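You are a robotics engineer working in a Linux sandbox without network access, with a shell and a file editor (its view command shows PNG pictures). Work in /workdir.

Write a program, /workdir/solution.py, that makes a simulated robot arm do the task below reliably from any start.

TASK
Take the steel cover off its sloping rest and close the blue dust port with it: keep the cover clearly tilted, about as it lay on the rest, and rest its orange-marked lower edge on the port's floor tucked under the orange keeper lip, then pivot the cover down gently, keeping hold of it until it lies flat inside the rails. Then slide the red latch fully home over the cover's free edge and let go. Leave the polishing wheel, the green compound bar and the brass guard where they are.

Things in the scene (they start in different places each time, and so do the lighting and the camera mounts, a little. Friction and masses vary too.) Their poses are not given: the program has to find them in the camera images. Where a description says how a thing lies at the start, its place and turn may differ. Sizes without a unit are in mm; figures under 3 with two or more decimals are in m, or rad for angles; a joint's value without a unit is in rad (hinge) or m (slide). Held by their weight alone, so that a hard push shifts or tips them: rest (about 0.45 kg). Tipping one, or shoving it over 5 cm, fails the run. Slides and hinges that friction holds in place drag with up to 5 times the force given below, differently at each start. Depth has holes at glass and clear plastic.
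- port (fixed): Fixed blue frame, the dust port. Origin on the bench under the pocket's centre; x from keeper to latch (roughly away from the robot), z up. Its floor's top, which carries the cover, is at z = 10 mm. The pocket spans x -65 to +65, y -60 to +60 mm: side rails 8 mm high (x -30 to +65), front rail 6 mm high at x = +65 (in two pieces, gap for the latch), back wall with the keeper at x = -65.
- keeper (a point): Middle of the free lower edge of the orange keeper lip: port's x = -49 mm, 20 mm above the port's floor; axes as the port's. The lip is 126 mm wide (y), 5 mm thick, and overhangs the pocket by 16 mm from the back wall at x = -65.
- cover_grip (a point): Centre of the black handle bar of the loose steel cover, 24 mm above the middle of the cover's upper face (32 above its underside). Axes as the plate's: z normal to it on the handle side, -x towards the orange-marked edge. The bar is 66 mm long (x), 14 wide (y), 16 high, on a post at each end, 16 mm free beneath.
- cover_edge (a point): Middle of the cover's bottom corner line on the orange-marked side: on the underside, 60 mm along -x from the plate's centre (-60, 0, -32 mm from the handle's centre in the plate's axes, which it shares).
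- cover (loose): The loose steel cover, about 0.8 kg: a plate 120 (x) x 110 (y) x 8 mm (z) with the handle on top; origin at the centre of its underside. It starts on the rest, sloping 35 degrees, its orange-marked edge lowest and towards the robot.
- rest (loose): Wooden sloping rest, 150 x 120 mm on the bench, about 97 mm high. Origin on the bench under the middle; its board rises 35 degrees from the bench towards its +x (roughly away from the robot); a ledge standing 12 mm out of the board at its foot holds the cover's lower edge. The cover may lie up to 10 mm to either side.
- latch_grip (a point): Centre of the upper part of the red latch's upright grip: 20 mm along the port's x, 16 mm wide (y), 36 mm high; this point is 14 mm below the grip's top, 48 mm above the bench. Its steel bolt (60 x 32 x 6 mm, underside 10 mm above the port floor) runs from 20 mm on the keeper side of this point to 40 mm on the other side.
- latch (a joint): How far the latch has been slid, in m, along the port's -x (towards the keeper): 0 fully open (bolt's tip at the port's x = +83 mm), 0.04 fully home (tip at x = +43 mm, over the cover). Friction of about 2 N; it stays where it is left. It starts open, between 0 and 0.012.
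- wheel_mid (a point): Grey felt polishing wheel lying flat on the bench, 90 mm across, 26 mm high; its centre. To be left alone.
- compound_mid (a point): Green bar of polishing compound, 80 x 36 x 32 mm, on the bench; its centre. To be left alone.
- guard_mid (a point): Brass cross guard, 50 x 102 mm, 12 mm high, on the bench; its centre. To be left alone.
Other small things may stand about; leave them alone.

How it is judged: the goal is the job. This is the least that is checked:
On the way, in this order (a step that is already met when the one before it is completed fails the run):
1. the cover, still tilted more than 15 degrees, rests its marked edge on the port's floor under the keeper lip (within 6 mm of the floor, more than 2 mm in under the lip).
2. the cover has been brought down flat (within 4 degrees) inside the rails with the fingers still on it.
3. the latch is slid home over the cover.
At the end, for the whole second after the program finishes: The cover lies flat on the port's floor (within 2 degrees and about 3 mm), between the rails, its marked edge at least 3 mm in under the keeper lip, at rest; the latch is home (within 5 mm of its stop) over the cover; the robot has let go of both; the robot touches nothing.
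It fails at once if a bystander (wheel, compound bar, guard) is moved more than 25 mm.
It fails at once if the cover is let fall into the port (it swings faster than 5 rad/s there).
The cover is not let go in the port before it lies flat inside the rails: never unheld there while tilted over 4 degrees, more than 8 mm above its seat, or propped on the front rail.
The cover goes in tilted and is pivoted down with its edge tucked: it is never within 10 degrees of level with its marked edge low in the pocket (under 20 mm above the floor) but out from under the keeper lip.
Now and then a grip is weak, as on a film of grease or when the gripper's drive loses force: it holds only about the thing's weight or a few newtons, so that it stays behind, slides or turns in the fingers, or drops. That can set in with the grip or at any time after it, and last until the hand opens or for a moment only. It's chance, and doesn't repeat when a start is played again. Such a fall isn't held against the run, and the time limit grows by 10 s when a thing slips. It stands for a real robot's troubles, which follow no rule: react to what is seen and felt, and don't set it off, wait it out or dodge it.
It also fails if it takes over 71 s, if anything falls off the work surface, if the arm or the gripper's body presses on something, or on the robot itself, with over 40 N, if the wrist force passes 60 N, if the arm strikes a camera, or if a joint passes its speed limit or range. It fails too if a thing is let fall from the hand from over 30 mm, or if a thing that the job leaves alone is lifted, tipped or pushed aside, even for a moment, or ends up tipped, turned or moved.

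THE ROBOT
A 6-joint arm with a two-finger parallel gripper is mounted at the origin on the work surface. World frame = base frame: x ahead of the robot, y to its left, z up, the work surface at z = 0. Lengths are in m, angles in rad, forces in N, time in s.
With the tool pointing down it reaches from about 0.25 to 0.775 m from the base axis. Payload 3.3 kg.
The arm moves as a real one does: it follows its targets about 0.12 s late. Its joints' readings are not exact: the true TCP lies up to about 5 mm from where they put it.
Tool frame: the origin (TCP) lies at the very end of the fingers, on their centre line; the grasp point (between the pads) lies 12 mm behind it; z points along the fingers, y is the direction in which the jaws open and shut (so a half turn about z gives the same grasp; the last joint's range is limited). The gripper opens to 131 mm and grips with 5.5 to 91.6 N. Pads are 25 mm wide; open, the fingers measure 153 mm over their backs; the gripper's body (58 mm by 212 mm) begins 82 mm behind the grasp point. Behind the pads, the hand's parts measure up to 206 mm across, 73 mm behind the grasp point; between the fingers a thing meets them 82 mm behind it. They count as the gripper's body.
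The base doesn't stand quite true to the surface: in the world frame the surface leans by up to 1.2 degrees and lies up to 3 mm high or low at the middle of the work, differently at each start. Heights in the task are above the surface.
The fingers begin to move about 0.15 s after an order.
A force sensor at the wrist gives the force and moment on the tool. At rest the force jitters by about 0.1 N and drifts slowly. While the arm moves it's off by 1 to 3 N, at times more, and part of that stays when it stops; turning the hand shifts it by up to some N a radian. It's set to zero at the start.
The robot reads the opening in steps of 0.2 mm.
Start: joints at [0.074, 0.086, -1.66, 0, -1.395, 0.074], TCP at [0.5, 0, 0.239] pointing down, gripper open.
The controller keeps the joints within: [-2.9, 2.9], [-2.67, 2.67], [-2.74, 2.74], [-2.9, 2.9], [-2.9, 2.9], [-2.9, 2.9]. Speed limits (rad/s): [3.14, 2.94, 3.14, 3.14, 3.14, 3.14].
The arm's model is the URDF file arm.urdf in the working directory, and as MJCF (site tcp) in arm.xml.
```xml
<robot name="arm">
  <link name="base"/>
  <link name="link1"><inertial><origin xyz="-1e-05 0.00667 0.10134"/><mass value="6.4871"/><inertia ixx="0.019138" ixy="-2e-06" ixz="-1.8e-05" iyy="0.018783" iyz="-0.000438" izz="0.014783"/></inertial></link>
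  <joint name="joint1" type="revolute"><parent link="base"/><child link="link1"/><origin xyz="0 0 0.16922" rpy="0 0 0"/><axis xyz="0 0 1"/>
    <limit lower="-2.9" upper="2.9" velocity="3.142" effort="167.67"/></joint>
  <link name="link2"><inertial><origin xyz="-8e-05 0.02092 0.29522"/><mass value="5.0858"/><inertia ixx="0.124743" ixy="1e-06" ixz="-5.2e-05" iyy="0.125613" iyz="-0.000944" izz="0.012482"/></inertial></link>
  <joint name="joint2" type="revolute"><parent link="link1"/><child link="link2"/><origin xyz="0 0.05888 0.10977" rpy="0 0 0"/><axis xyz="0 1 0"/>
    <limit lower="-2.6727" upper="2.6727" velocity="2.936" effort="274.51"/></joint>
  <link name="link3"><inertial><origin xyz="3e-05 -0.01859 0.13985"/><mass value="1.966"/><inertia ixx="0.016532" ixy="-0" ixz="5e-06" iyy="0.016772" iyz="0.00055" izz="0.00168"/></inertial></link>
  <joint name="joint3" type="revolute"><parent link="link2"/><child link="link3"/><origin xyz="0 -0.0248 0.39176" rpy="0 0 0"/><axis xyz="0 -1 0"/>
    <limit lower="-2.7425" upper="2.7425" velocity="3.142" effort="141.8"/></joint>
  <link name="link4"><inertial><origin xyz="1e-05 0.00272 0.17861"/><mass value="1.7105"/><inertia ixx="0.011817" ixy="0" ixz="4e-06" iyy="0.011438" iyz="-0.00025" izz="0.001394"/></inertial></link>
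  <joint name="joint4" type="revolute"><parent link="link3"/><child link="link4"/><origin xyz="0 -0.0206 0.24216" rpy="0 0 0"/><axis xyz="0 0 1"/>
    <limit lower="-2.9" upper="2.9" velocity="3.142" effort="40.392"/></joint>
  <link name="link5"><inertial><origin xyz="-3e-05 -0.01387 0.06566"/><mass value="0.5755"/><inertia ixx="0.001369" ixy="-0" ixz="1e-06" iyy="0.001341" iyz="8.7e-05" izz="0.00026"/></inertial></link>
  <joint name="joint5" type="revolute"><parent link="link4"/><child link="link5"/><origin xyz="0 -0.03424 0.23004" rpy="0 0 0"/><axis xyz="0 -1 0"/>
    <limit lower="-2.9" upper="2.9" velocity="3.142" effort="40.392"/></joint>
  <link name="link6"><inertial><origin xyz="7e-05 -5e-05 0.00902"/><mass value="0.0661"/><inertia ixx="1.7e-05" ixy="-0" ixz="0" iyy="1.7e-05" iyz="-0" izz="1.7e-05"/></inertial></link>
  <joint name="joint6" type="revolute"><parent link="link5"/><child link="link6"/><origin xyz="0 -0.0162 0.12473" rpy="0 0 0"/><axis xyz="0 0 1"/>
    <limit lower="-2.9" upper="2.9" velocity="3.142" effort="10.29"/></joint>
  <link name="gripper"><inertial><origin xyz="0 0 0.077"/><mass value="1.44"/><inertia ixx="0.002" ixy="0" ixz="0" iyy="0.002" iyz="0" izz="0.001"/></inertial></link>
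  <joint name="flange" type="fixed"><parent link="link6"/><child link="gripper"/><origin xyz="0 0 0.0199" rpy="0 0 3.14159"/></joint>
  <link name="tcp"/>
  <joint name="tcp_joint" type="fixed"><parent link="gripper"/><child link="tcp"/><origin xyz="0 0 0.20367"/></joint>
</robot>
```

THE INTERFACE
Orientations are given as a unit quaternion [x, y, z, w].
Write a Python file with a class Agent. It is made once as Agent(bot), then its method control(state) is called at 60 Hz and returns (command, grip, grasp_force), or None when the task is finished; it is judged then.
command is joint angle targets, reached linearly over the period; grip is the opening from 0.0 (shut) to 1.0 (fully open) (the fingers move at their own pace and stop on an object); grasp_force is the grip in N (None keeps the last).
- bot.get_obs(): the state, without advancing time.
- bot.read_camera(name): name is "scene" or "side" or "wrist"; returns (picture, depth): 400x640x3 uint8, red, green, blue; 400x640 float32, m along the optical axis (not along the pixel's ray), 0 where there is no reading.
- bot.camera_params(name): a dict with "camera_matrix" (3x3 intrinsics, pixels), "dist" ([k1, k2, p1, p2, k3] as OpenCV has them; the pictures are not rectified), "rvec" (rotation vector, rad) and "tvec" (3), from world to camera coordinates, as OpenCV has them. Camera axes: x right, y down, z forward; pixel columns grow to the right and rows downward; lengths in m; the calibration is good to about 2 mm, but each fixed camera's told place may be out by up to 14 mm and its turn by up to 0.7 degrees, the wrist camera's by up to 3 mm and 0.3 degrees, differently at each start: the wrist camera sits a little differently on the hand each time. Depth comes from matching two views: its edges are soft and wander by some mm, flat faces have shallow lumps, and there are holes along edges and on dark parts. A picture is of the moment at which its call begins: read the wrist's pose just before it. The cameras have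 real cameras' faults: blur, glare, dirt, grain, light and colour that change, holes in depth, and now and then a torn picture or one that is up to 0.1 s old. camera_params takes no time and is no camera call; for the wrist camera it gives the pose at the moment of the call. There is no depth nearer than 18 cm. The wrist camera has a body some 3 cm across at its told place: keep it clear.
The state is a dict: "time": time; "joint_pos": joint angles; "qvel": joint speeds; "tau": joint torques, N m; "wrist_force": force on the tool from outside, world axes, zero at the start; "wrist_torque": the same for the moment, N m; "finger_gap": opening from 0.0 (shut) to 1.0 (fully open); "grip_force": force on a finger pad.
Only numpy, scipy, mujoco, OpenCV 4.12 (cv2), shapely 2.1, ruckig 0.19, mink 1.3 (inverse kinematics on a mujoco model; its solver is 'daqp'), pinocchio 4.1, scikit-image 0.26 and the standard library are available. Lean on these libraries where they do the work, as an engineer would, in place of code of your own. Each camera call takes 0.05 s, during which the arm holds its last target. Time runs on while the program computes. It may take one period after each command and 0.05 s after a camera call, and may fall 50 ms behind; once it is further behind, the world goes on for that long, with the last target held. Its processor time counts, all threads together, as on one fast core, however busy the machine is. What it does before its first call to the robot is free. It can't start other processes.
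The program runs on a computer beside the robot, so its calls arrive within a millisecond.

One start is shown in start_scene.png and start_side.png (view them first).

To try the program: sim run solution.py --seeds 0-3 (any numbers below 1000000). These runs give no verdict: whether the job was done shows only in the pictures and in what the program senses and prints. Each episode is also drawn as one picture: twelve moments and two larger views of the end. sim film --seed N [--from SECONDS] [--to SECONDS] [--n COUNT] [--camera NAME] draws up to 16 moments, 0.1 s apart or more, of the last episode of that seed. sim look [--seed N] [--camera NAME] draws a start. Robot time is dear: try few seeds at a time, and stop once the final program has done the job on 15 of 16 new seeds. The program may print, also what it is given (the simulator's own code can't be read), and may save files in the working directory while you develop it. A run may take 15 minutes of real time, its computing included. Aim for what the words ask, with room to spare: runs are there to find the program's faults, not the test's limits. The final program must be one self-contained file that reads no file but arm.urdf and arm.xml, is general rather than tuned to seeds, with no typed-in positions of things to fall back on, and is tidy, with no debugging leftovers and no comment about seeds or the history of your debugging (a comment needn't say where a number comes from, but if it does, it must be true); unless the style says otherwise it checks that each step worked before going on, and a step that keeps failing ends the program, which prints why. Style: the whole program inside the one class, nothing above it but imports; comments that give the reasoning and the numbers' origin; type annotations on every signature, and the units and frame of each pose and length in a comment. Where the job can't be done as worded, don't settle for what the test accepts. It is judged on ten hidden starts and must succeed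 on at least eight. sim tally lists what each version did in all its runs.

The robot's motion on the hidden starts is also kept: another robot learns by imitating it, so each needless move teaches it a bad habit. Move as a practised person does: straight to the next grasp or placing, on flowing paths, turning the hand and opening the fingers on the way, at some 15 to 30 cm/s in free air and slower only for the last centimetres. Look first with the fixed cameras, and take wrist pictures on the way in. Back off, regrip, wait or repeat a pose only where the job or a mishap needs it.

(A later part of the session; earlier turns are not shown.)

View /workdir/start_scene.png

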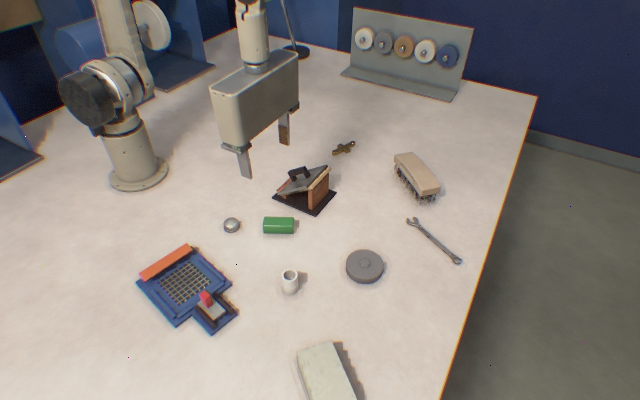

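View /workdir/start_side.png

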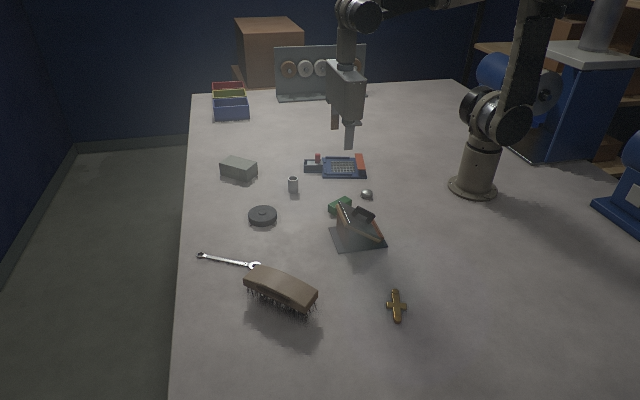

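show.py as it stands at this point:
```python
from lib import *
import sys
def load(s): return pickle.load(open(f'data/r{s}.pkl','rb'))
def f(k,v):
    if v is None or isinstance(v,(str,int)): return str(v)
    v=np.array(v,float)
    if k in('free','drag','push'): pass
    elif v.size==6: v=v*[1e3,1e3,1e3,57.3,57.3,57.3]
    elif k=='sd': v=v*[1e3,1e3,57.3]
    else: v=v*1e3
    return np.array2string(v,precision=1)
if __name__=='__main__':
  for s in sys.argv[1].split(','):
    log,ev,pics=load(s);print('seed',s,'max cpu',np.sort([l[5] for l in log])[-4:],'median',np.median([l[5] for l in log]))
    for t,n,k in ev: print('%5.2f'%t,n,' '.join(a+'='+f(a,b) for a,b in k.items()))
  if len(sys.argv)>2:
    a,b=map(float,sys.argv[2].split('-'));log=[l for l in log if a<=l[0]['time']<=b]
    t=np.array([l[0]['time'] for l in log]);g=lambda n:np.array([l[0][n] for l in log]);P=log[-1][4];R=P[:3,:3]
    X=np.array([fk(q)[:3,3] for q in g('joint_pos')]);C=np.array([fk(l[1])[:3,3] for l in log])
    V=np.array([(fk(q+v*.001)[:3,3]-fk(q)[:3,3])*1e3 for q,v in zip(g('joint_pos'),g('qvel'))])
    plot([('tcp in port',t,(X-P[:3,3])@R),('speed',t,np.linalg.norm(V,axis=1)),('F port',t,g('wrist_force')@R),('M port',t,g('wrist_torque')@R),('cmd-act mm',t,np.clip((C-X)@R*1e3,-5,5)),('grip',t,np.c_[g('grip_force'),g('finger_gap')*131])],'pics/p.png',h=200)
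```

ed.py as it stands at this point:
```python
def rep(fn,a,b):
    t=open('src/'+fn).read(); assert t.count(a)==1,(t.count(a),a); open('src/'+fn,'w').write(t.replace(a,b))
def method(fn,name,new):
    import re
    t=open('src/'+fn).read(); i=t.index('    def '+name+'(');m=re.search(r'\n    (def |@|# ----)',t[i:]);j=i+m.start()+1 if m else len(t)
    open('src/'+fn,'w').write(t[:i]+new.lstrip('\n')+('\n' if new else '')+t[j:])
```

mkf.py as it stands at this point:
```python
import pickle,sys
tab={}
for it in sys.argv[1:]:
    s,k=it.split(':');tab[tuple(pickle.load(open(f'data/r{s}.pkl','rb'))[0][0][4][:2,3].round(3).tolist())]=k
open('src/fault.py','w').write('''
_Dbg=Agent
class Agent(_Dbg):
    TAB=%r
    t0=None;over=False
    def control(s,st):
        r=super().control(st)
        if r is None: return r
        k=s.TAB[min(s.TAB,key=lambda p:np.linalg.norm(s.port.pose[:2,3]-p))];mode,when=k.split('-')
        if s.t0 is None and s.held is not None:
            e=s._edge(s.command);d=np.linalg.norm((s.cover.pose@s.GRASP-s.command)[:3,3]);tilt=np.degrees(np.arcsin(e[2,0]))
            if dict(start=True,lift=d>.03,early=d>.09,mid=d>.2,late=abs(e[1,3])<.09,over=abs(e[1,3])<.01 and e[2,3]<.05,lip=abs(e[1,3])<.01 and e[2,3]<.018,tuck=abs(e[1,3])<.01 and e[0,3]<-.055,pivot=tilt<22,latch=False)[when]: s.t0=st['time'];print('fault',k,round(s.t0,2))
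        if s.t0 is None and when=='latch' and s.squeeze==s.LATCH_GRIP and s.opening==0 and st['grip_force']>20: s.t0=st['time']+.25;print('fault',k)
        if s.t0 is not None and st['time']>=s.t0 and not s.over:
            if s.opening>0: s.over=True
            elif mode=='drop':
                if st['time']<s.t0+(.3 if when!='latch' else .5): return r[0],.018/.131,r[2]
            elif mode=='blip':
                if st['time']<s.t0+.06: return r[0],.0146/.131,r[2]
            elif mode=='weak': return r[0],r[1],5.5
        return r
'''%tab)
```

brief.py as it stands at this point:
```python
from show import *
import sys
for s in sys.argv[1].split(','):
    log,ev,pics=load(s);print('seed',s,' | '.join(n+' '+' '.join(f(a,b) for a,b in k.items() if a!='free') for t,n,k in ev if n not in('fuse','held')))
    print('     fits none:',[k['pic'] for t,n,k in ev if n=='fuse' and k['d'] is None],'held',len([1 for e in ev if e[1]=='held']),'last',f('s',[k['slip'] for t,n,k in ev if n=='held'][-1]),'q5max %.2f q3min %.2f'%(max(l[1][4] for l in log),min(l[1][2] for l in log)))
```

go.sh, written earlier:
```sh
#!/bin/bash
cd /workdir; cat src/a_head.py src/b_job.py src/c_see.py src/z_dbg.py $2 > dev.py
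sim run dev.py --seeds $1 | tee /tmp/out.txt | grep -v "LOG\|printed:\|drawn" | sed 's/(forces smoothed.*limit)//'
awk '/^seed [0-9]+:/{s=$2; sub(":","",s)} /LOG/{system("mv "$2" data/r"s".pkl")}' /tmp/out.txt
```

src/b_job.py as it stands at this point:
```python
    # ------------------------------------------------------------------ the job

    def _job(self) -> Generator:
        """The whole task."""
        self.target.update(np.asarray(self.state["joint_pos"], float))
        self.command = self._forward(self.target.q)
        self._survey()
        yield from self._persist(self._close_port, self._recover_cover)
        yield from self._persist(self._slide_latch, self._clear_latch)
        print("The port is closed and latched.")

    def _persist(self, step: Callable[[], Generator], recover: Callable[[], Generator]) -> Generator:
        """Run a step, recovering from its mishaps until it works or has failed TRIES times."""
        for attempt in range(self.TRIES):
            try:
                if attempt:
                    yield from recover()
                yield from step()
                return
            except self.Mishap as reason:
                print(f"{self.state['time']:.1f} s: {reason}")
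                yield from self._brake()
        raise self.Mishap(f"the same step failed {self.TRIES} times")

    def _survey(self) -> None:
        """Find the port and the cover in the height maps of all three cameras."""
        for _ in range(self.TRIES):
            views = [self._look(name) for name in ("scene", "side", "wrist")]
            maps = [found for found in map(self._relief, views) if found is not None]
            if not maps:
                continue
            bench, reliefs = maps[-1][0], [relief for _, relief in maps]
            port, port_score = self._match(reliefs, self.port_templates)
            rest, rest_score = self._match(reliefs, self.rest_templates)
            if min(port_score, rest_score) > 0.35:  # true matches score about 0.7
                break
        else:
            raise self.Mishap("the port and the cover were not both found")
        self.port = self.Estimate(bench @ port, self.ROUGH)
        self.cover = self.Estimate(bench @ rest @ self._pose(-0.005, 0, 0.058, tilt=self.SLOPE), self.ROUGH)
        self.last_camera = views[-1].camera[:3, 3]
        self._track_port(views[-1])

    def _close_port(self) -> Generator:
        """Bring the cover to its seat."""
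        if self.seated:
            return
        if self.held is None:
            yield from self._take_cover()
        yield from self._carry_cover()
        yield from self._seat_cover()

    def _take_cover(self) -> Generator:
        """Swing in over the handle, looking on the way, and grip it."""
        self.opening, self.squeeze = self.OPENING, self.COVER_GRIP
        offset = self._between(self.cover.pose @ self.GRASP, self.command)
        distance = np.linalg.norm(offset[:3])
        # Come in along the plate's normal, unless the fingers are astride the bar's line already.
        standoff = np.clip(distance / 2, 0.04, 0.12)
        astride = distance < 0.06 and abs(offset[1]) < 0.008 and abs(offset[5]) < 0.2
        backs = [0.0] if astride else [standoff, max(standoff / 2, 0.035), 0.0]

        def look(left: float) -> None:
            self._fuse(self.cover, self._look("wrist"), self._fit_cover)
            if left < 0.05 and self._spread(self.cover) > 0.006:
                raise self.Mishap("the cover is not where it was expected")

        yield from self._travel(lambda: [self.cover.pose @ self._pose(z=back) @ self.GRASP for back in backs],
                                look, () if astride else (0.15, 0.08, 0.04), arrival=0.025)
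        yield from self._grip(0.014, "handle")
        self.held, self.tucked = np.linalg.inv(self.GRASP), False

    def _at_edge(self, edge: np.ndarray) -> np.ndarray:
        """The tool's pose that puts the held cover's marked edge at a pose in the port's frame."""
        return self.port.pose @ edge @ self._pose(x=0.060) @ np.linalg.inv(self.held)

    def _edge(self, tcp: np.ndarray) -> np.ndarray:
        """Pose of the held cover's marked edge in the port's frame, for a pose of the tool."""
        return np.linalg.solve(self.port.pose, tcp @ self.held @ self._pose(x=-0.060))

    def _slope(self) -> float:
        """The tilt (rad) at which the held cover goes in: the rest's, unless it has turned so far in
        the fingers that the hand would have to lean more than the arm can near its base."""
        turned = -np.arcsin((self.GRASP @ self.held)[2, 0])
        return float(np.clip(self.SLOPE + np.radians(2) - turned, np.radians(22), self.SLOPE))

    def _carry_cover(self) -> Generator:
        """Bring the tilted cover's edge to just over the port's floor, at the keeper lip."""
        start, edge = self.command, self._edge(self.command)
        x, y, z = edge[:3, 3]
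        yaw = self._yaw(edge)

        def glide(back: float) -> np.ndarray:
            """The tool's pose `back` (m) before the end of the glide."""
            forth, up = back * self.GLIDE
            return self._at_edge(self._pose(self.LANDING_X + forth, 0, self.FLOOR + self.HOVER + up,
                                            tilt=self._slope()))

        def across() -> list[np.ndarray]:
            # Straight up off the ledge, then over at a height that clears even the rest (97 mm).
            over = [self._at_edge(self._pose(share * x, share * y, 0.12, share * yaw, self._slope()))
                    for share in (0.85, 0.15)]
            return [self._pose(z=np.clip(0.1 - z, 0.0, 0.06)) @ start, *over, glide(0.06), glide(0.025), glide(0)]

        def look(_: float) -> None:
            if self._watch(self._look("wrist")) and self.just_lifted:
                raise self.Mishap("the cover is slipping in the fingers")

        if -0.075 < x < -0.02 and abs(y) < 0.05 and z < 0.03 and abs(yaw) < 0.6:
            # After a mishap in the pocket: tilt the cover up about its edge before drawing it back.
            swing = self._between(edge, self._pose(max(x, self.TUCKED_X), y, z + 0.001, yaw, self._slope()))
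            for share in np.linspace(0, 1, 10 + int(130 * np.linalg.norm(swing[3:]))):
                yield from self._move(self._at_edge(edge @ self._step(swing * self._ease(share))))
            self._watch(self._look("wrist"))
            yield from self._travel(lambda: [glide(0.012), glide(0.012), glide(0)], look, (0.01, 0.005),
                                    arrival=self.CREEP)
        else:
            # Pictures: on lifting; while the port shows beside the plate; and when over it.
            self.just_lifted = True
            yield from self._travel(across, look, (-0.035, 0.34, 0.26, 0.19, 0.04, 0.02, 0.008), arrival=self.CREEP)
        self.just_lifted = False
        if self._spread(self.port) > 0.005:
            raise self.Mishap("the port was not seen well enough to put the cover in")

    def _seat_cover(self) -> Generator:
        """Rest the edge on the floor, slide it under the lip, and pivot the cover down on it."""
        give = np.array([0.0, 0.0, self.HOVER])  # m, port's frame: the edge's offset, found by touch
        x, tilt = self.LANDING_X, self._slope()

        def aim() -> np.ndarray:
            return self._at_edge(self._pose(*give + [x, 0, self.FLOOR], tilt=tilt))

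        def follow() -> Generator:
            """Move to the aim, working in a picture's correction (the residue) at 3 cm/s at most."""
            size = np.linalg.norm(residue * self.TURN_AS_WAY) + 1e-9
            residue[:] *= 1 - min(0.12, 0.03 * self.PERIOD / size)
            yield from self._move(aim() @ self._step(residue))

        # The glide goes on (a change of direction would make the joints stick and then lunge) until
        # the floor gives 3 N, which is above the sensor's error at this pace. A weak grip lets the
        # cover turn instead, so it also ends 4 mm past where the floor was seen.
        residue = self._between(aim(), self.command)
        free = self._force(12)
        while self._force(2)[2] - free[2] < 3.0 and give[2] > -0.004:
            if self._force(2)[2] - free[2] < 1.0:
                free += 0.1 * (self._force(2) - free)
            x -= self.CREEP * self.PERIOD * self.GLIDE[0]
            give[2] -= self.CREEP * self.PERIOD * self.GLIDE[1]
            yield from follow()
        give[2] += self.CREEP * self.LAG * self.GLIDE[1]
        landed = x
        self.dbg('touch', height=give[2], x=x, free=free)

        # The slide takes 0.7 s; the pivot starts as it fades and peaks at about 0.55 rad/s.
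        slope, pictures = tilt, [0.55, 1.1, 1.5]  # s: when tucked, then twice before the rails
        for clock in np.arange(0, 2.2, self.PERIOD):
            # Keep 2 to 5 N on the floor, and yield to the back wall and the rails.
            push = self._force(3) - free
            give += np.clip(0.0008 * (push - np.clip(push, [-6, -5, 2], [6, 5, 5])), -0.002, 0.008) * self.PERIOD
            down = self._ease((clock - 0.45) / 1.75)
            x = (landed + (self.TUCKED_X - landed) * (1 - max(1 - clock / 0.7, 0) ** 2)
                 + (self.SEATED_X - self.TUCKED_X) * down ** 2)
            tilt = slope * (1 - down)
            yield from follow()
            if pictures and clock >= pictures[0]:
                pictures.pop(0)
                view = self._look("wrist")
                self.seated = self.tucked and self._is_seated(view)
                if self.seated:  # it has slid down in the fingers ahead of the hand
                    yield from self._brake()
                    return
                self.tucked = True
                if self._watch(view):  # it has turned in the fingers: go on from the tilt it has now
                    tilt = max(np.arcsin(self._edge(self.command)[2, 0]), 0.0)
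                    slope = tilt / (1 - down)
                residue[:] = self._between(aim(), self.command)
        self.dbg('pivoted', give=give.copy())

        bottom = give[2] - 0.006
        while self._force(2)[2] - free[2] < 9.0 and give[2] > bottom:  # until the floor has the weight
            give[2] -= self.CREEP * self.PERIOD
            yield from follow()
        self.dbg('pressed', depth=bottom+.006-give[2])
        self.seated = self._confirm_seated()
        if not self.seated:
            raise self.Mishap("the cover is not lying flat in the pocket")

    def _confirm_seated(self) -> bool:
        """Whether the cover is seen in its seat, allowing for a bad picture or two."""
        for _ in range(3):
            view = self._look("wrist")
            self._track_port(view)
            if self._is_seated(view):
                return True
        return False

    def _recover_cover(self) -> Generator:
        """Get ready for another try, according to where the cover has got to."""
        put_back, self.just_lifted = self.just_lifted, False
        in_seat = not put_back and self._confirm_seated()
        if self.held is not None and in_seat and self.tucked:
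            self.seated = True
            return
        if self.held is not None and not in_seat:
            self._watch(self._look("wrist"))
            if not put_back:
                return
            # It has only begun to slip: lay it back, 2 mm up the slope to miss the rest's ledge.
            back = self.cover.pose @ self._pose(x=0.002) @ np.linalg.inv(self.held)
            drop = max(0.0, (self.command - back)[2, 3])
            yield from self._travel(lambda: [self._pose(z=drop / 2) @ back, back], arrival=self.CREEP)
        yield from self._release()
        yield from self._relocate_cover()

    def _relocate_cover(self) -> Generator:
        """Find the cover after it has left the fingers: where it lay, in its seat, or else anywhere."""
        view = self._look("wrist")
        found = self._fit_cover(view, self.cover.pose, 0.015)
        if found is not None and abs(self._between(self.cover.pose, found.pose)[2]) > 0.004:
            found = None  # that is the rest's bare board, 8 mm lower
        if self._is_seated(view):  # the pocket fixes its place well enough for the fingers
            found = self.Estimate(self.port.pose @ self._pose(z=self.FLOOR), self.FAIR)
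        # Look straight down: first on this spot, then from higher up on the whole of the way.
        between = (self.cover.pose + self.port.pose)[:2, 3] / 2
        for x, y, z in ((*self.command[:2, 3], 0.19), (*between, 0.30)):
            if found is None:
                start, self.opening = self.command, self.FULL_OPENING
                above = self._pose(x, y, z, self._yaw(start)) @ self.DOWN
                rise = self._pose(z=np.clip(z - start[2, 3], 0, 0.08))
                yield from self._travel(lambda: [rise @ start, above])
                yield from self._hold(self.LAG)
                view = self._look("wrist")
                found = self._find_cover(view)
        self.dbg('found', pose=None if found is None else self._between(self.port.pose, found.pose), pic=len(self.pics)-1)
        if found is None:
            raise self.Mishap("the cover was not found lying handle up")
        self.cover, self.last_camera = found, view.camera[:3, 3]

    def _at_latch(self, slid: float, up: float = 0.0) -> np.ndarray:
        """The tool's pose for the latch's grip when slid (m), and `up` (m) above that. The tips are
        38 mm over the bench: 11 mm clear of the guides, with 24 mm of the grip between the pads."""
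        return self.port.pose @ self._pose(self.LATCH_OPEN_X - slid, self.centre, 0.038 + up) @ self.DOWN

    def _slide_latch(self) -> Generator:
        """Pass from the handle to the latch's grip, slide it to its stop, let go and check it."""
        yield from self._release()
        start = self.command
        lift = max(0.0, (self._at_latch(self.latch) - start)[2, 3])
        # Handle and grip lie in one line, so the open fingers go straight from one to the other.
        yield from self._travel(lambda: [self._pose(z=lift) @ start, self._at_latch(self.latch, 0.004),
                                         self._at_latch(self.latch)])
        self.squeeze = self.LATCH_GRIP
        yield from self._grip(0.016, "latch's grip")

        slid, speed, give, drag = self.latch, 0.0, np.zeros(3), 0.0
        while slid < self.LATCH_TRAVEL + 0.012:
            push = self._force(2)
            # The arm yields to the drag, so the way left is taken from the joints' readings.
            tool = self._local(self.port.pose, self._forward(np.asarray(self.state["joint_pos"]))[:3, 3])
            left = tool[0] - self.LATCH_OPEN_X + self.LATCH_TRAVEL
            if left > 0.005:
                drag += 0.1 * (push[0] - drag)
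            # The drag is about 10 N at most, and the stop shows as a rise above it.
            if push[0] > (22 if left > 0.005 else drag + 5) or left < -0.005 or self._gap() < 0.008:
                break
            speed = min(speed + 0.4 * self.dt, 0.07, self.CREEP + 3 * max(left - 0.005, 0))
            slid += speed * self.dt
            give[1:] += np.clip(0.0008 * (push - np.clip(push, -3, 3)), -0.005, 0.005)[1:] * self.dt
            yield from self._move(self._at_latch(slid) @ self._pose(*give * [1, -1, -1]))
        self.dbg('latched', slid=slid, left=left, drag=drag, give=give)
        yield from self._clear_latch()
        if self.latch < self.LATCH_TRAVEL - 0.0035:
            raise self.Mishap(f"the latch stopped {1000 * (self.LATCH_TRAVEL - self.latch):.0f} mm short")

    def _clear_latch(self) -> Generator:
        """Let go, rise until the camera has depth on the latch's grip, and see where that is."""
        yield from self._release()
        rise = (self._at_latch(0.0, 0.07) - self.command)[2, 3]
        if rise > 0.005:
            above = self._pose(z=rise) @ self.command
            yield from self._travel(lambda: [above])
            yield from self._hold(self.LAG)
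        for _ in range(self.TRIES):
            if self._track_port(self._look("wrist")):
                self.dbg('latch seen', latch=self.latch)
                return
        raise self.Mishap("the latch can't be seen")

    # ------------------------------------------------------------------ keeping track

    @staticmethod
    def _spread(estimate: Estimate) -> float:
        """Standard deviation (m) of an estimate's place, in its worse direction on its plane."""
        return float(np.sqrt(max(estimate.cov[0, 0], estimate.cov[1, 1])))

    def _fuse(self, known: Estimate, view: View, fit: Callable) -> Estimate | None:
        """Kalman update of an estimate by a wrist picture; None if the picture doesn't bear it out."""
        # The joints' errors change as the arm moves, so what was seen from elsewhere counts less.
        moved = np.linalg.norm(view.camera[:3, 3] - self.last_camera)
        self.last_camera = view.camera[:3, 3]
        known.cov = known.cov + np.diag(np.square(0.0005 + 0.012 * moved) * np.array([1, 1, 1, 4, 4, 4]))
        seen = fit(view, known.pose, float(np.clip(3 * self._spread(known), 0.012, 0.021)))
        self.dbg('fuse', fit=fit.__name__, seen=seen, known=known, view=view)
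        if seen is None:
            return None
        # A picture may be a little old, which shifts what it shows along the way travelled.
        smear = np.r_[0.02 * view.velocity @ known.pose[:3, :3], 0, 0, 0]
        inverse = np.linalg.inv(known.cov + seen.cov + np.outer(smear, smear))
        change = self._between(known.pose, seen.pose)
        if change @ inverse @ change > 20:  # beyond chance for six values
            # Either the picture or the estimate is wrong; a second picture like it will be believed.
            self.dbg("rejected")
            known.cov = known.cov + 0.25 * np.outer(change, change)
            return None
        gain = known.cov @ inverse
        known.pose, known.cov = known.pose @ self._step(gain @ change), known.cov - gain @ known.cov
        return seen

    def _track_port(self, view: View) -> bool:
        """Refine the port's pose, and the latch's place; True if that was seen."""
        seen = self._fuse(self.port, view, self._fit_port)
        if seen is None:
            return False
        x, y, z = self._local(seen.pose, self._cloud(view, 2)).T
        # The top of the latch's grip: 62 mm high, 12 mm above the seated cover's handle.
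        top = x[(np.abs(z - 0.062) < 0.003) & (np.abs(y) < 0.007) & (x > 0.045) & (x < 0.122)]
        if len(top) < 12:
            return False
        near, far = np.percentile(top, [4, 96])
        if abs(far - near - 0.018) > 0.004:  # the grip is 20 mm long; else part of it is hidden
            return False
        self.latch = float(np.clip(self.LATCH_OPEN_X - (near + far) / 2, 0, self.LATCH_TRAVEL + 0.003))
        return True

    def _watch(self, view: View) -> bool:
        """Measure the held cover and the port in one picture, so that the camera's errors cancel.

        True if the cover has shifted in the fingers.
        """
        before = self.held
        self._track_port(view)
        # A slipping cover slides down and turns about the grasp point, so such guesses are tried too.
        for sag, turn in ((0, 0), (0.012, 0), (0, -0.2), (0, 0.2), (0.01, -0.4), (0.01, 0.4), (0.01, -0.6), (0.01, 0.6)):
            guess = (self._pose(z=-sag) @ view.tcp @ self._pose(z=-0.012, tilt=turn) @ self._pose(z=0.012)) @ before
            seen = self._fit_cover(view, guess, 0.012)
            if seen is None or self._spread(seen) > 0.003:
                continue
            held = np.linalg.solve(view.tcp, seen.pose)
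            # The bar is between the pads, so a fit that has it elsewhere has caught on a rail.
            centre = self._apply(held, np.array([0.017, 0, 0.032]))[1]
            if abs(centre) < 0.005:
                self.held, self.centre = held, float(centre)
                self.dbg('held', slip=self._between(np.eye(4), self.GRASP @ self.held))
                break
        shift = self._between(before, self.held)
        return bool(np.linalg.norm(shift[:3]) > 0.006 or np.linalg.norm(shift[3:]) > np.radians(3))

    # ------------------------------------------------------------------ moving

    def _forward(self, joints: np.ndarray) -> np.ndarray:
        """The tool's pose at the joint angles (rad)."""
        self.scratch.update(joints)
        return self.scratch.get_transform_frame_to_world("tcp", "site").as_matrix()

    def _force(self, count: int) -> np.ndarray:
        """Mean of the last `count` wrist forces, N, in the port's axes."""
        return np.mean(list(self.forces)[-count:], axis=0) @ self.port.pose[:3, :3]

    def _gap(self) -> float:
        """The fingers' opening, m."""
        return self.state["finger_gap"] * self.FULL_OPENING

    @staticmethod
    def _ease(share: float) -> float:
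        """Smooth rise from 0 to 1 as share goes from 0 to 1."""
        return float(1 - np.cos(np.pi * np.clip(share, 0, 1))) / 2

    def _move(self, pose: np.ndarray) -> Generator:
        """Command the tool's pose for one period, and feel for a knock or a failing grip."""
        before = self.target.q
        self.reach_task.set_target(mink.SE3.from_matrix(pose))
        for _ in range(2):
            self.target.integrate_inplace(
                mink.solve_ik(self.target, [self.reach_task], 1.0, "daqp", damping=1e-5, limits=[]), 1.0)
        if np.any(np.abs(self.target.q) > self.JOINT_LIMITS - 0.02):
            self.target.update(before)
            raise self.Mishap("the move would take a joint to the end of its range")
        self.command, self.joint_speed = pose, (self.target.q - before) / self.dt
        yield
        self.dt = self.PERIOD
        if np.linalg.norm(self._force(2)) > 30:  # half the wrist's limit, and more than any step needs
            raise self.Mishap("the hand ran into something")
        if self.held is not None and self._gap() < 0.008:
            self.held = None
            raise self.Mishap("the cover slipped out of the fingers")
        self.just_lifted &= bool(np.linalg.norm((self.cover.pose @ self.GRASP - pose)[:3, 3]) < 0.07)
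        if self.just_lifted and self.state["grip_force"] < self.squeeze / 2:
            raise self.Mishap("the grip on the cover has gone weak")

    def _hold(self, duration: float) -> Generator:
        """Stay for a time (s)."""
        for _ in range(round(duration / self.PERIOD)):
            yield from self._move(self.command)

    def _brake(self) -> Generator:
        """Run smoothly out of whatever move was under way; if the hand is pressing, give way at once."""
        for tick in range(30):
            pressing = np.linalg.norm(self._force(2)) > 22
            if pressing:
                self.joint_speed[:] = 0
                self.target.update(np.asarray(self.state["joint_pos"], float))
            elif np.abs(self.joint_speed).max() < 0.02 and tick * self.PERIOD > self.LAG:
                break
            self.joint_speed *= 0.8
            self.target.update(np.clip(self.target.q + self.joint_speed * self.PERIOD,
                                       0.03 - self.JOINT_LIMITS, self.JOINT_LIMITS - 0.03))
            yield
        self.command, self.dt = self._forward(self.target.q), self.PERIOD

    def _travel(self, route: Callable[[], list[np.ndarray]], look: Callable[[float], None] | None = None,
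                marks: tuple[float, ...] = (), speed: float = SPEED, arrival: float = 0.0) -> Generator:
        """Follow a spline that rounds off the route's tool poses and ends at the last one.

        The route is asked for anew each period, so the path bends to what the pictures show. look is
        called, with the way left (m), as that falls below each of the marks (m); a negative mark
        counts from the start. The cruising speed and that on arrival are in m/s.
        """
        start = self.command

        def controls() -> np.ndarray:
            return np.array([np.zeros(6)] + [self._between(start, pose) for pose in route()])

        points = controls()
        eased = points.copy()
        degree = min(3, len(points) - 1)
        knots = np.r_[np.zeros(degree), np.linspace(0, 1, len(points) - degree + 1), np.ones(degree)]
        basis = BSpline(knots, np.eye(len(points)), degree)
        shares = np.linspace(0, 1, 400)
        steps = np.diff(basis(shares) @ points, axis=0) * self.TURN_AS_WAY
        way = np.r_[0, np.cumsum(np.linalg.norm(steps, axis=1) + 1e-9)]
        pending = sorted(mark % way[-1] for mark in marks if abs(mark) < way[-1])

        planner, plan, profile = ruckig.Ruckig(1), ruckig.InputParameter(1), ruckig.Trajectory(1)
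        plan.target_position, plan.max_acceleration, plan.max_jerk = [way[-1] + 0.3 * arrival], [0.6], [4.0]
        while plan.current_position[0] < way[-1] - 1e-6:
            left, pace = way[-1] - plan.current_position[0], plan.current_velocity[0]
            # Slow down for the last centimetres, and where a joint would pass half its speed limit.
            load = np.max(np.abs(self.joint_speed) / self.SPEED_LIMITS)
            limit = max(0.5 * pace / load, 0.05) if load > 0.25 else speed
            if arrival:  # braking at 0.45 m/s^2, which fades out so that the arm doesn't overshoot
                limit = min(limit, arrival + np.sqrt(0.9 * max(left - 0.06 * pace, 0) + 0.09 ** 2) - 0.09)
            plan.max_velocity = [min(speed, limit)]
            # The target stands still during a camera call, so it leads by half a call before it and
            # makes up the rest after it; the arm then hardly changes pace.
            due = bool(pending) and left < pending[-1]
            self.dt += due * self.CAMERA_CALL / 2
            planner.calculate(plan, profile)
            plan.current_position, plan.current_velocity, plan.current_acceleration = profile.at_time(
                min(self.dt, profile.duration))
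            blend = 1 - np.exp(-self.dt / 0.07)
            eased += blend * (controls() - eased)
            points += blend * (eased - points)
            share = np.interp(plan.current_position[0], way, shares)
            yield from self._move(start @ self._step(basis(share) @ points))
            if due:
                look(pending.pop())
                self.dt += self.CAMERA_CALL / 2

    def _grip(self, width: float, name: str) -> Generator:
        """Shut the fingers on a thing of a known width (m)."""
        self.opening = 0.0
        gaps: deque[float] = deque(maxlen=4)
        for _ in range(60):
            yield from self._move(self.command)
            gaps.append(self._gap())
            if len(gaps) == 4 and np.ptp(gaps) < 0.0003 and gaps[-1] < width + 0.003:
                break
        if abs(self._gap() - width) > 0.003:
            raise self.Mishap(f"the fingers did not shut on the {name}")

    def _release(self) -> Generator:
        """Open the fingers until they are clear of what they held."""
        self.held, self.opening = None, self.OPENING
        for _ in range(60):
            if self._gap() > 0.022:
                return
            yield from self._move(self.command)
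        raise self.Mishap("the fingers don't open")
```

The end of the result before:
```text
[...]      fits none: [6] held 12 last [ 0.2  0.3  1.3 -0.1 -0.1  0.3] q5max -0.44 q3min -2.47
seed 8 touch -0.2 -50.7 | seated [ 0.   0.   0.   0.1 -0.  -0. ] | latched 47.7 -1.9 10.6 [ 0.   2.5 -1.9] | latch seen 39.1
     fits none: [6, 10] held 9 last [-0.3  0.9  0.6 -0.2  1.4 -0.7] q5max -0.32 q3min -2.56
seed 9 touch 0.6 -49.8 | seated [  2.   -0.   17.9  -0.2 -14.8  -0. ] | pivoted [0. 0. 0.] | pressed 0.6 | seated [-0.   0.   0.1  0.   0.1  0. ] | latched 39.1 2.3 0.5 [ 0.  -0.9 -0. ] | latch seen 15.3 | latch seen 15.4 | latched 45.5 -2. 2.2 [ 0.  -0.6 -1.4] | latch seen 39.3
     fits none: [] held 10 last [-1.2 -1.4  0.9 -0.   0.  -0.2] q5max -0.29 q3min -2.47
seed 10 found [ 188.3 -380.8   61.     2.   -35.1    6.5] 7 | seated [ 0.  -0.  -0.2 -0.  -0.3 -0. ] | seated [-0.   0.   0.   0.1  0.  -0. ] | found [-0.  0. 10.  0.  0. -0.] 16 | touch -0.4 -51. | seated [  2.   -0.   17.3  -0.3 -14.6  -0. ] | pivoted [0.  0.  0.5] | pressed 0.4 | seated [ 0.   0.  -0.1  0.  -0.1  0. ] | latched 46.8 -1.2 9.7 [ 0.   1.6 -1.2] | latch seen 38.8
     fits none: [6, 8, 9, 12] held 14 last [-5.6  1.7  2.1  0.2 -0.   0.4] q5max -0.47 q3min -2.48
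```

```bash
cd /workdir; cat > v7.py <<'E'
from show import *
S=[]
for s in sys.argv[1].split(','):
    log,ev,pics=load(s);t=[l[0]['time'] for l in log];P=log[-1][4]
    S+=[('qvel '+s,t,[l[0]['qvel'] for l in log]),('tcp',t,[(np.linalg.inv(P)@fk(l[0]['joint_pos']))[:3,3] for l in log]),('F',t,[l[0]['wrist_force']@P[:3,:3] for l in log])]
plot(S,'pics/p.png')
E
python v7.py 7,10; python - <<'E'
from show import *
for s in range(11):
    log,ev,pics=load(s);P=log[-1][4];C=pics[3][9]
    g=lambda M:'r=%.2f az=%4.0f yaw=%4.0f'%(np.hypot(*M[:2,3]),np.degrees(np.arctan2(M[1,3],M[0,3])),np.degrees(np.arctan2(M[1,0],M[0,0])))
    i=np.argmin([l[1][2] for l in log]);print(s,g(P),'|',g(C),'q3min %.2f at %.1f'%(log[i][1][2],log[i][0]['time']))
E
```

View /workdir/pics/p.png

```text
0 r=0.56 az=  15 yaw= -17 | r=0.59 az= -27 yaw=   9 q3min -2.26 at 7.4
1 r=0.57 az= -15 yaw=  15 | r=0.69 az=  21 yaw= -25 q3min -2.08 at 7.7
2 r=0.62 az=  26 yaw= -14 | r=0.51 az= -33 yaw=  -9 q3min -2.35 at 3.8
3 r=0.56 az= -12 yaw=   3 | r=0.57 az=  17 yaw= -36 q3min -2.25 at 5.5
4 r=0.57 az=  14 yaw= -14 | r=0.52 az= -24 yaw= -10 q3min -2.31 at 4.4
5 r=0.57 az= -30 yaw=  -8 | r=0.61 az=  10 yaw= -29 q3min -2.17 at 3.6
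6 r=0.56 az=  22 yaw=  -4 | r=0.57 az= -24 yaw=  10 q3min -2.28 at 7.1
7 r=0.48 az= -33 yaw=  -9 | r=0.59 az=  23 yaw=  -1 q3min -2.47 at 6.3
8 r=0.47 az=  26 yaw=  10 | r=0.57 az= -32 yaw= -20 q3min -2.56 at 7.6
9 r=0.55 az= -12 yaw=   9 | r=0.48 az=  20 yaw=  20 q3min -2.47 at 1.6
10 r=0.49 az=  13 yaw= -12 | r=0.66 az= -28 yaw=  -5 q3min -2.48 at 11.9
```

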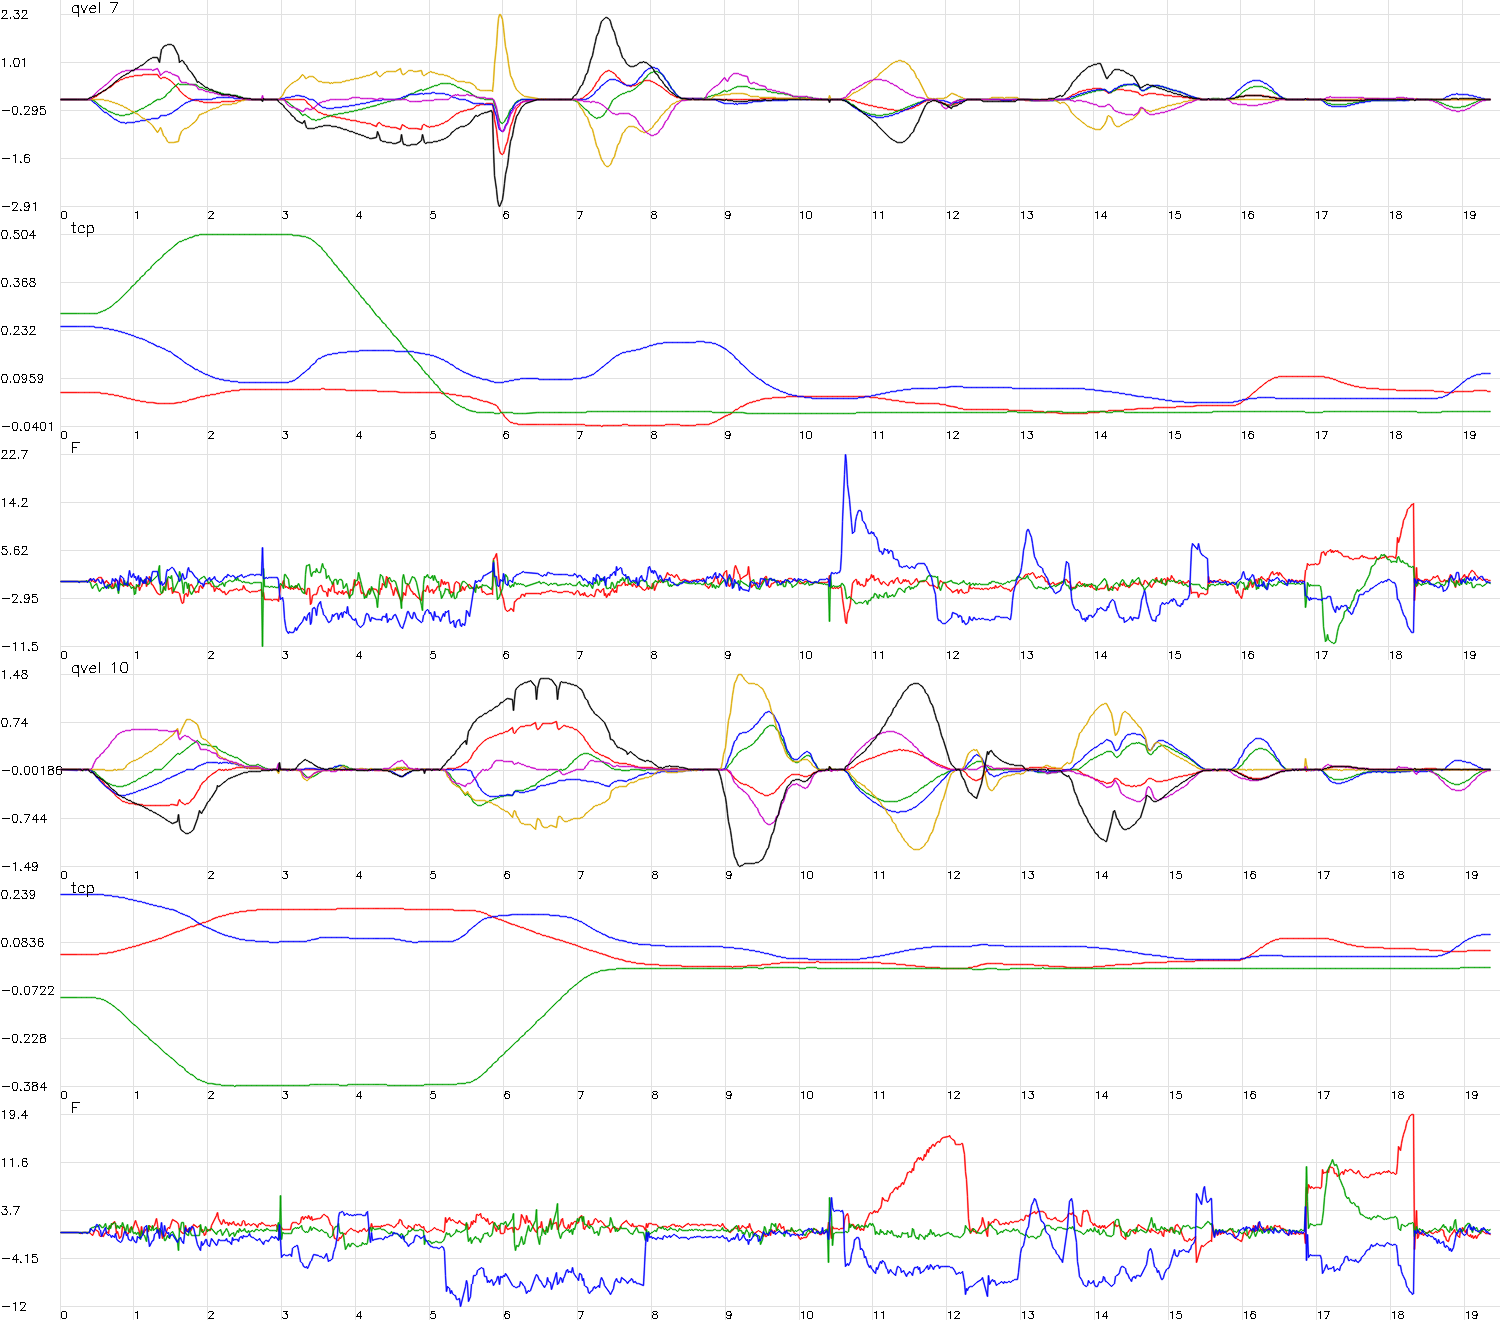

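```bash
cd /workdir; cat > e7.py <<'E'
from ed import *
rep('b_job.py','''            # The bar is between the pads, so a fit that has it elsewhere has caught on a rail.
            centre = self._apply(held, np.array([0.017, 0, 0.032]))[1]
            if abs(centre) < 0.005:
                self.held, self.centre = held, float(centre)
''','''            # A fit that doesn't have the bar between the pads has caught on a rail, or shows a cover
            # that is falling, which the fingers will tell in a moment.
            x, y, z = self._local(held, np.array([0, 0, -0.006]))
            if abs(x) < 0.045 and abs(y) < 0.005 and z < 0.048:
                self.held, self.centre = held, float(y)
''')
rep('b_job.py','''            eased += blend * (controls() - eased)
''','''            change = blend * (controls() - eased)
            size = np.linalg.norm(change * self.TURN_AS_WAY, axis=1, keepdims=True) + 1e-9
            eased += change * np.minimum(1, 0.05 * self.dt / size)  # corrections come in at 5 cm/s at most
''')
rep('b_job.py','''        self.command, self.joint_speed = pose, (self.target.q - before) / self.dt
''','''        speed = (self.target.q - before) / self.dt
        self.joint_speed = speed / max(1.0, np.max(np.abs(speed) / self.SPEED_LIMITS) / 0.65)
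        self.target.update(before + self.joint_speed * self.dt)  # never over 65 % of a speed limit
        self.command = pose
''')
rep('b_job.py','self._pose(max(x, self.TUCKED_X), y, z + 0.001, yaw, self._slope())','self._pose(max(x, self.TUCKED_X + 0.004), y, z + 0.003, yaw, self._slope())')
E
python e7.py; python mkf.py 0:drop-early 1:drop-late 2:weak-mid 3:blip-mid 5:weak-tuck 6:drop-lift; ./go.sh 0,1,2,3,5,6 src/fault.py; python brief.py 0,1,2,3,5,6
```

```text
seed 0: ran (19.62 s, 0.21 s of it while the program computed)
  peaks : {'wrist_N': 21.2, 'joint_speed': 0.59}
    fault drop-early 3.76
    4.3 s: the cover slipped out of the fingers
    The port is closed and latched.
seed 1: ran (20.83 s, 0.13 s of it while the program computed)
  peaks : {'wrist_N': 17.53, 'joint_speed': 0.58}
    fault drop-late 5.09
    5.6 s: the cover slipped out of the fingers
    The port is closed and latched.
seed 2: ran (15.54 s, 0.14 s of it while the program computed)
  peaks : {'wrist_N': 20.48, 'joint_speed': 0.5}
    fault weak-mid 4.11
    The port is closed and latched.
seed 3: ran (19.71 s, 0.21 s of it while the program computed)
  peaks : {'wrist_N': 15.65, 'joint_speed': 0.65}
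    fault blip-mid 4.17
    4.5 s: the cover slipped out of the fingers
    The port is closed and latched.
seed 5: ran (14.36 s, 0.14 s of it while the program computed)
  peaks : {'wrist_N': 18.2, 'joint_speed': 0.58}
    fault weak-tuck 6.73
    The port is closed and latched.
seed 6: ran (17.19 s, 0.11 s of it while the program computed)
  peaks : {'wrist_N': 16.21, 'joint_speed': 0.57}
    fault drop-lift 3.16
    3.3 s: the grip on the cover has gone weak
    3.7 s: the cover slipped out of the fingers
    The port is closed and latched.
6 run
seed 0 seated [-0.1 -0.  -7.3 -0.1  0.7  0. ] | seated [-0.1 -0.  -7.3 -0.3  0.7  0. ] | seated [ 0.   0.  -7.8  0.2 -0.2 -0. ] | seated [-0.1 -0.  -7.1 -0.3  0.8  0. ] | found [  55.6 -293.     4.8   -2.5   -0.5   -9.2] 12 | touch 0.1 -50.4 | seated [  2.   -0.   18.   -0.1 -14.8   0. ] | pivoted [0.  0.  0.4] | pressed -0. | seated [ 0.  -0.   0.  -0.1 -0.1  0. ] | latched 47.9 -1.8 12. [ 0.   2.2 -1. ] | latch seen 39.1
     fits none: [6, 16, 20] held 11 last [ 1.  -0.9  1.5  0.3 -0.4  0.3] q5max -0.53 q3min -2.25
seed 1 seated [-0.3  0.  -6.   0.3  2.   0. ] | seated [-0.2  0.3 -5.8  1.9  1.2  0. ] | seated [-0.2  0.2 -6.1  1.4  1.3  0. ] | seated [-0.1  0.4 -5.8  2.6  0.4 -0. ] | found [ 70.8  94.2  13.1 -12.4   0.2   0.5] 14 | touch -0.9 -51.6 | seated [  2.1  -0.   17.4  -0.1 -15.1   0. ] | pivoted [ 0.   0.  -0.6] | pressed -0. | seated [ 0.  -0.  -0.1 -0.  -0.1  0. ] | latched 46.8 -1.5 7.2 [ 0.  -2.1 -1.1] | latch seen 40.1
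     fits none: [6] held 14 last [ 2.   1.6 -3.6 -0.1 -0.3  0.3] q5max -0.52 q3min -2.08
seed 2 touch -3.1 -54.2 | seated [  2.2   0.1  22.6   0.5 -15.9   0. ] | seated [  1.4   0.   11.6   0.  -10.4   0. ] | pivoted [1.6 0.  0.6] | pressed 0. | seated [ 0.  0. -0.  0. -0.  0.] | latched 45.8 -0.5 9.3 [ 0.   2.  -2.2] | latch seen 40.2
     fits none: [6, 9] held 10 last [-5.9 -0.9  1.7 -0.1 10.1  0.1] q5max -0.49 q3min -2.33
seed 3 seated [ 0.   0.1 -7.4  0.4 -0.2  0. ] | seated [ 0.   0.3 -6.2  2.2 -0.2 -0. ] | seated [ 0.1  0.5 -5.5  3.8 -0.5 -0. ] | found [ 39.2  47.2  23.5 -10.7  -2.6 -21.3] 14 | touch -0.8 -51.4 | seated [  2.   -0.   17.2  -0.1 -14.4   0. ] | pivoted [ 0.   0.  -0.8] | pressed 0.6 | seated [-0.  -0.   0.  -0.   0.1 -0. ] | latched 44.5 -2. 3.3 [ 0.  -0.7 -0.8] | latch seen 40.2
     fits none: [21] held 13 last [ 0.4 -0.3  0.2 -0.1  0.  -0.1] q5max -0.33 q3min -2.23
seed 5 touch -0.4 -51. | seated [  2.   -0.   17.9  -0.2 -14.7   0. ] | pivoted [ 0.   0.  -0.7] | pressed 1.4 | seated [ 0.  -0.  -0.1 -0.  -0.  -0. ] | latched 45.8 -1.4 6.8 [ 0.  -1.1 -0.9] | latch seen 39.9
     fits none: [6] held 10 last [-0.1 -1.1  0.1  0.  -0.   0.1] q5max -0.48 q3min -2.16
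seed 6 found [  26.  -423.5   60.3    4.   -34.9   12.7] 11 | touch -0. -50.5 | seated [  2.    0.   17.5   0.  -14.6  -0. ] | pivoted [ 0.   0.  -0.4] | pressed 0.4 | seated [-0.   0.   0.   0.1  0.1 -0. ] | latched 43.8 -1.2 3.7 [ 0.   2.  -0.8] | latch seen 38.9
     fits none: [6, 7, 8, 9, 10, 14, 18] held 11 last [ 1.1 -1.2  0.8  0.   0.1  0. ] q5max -0.46 q3min -2.28
```

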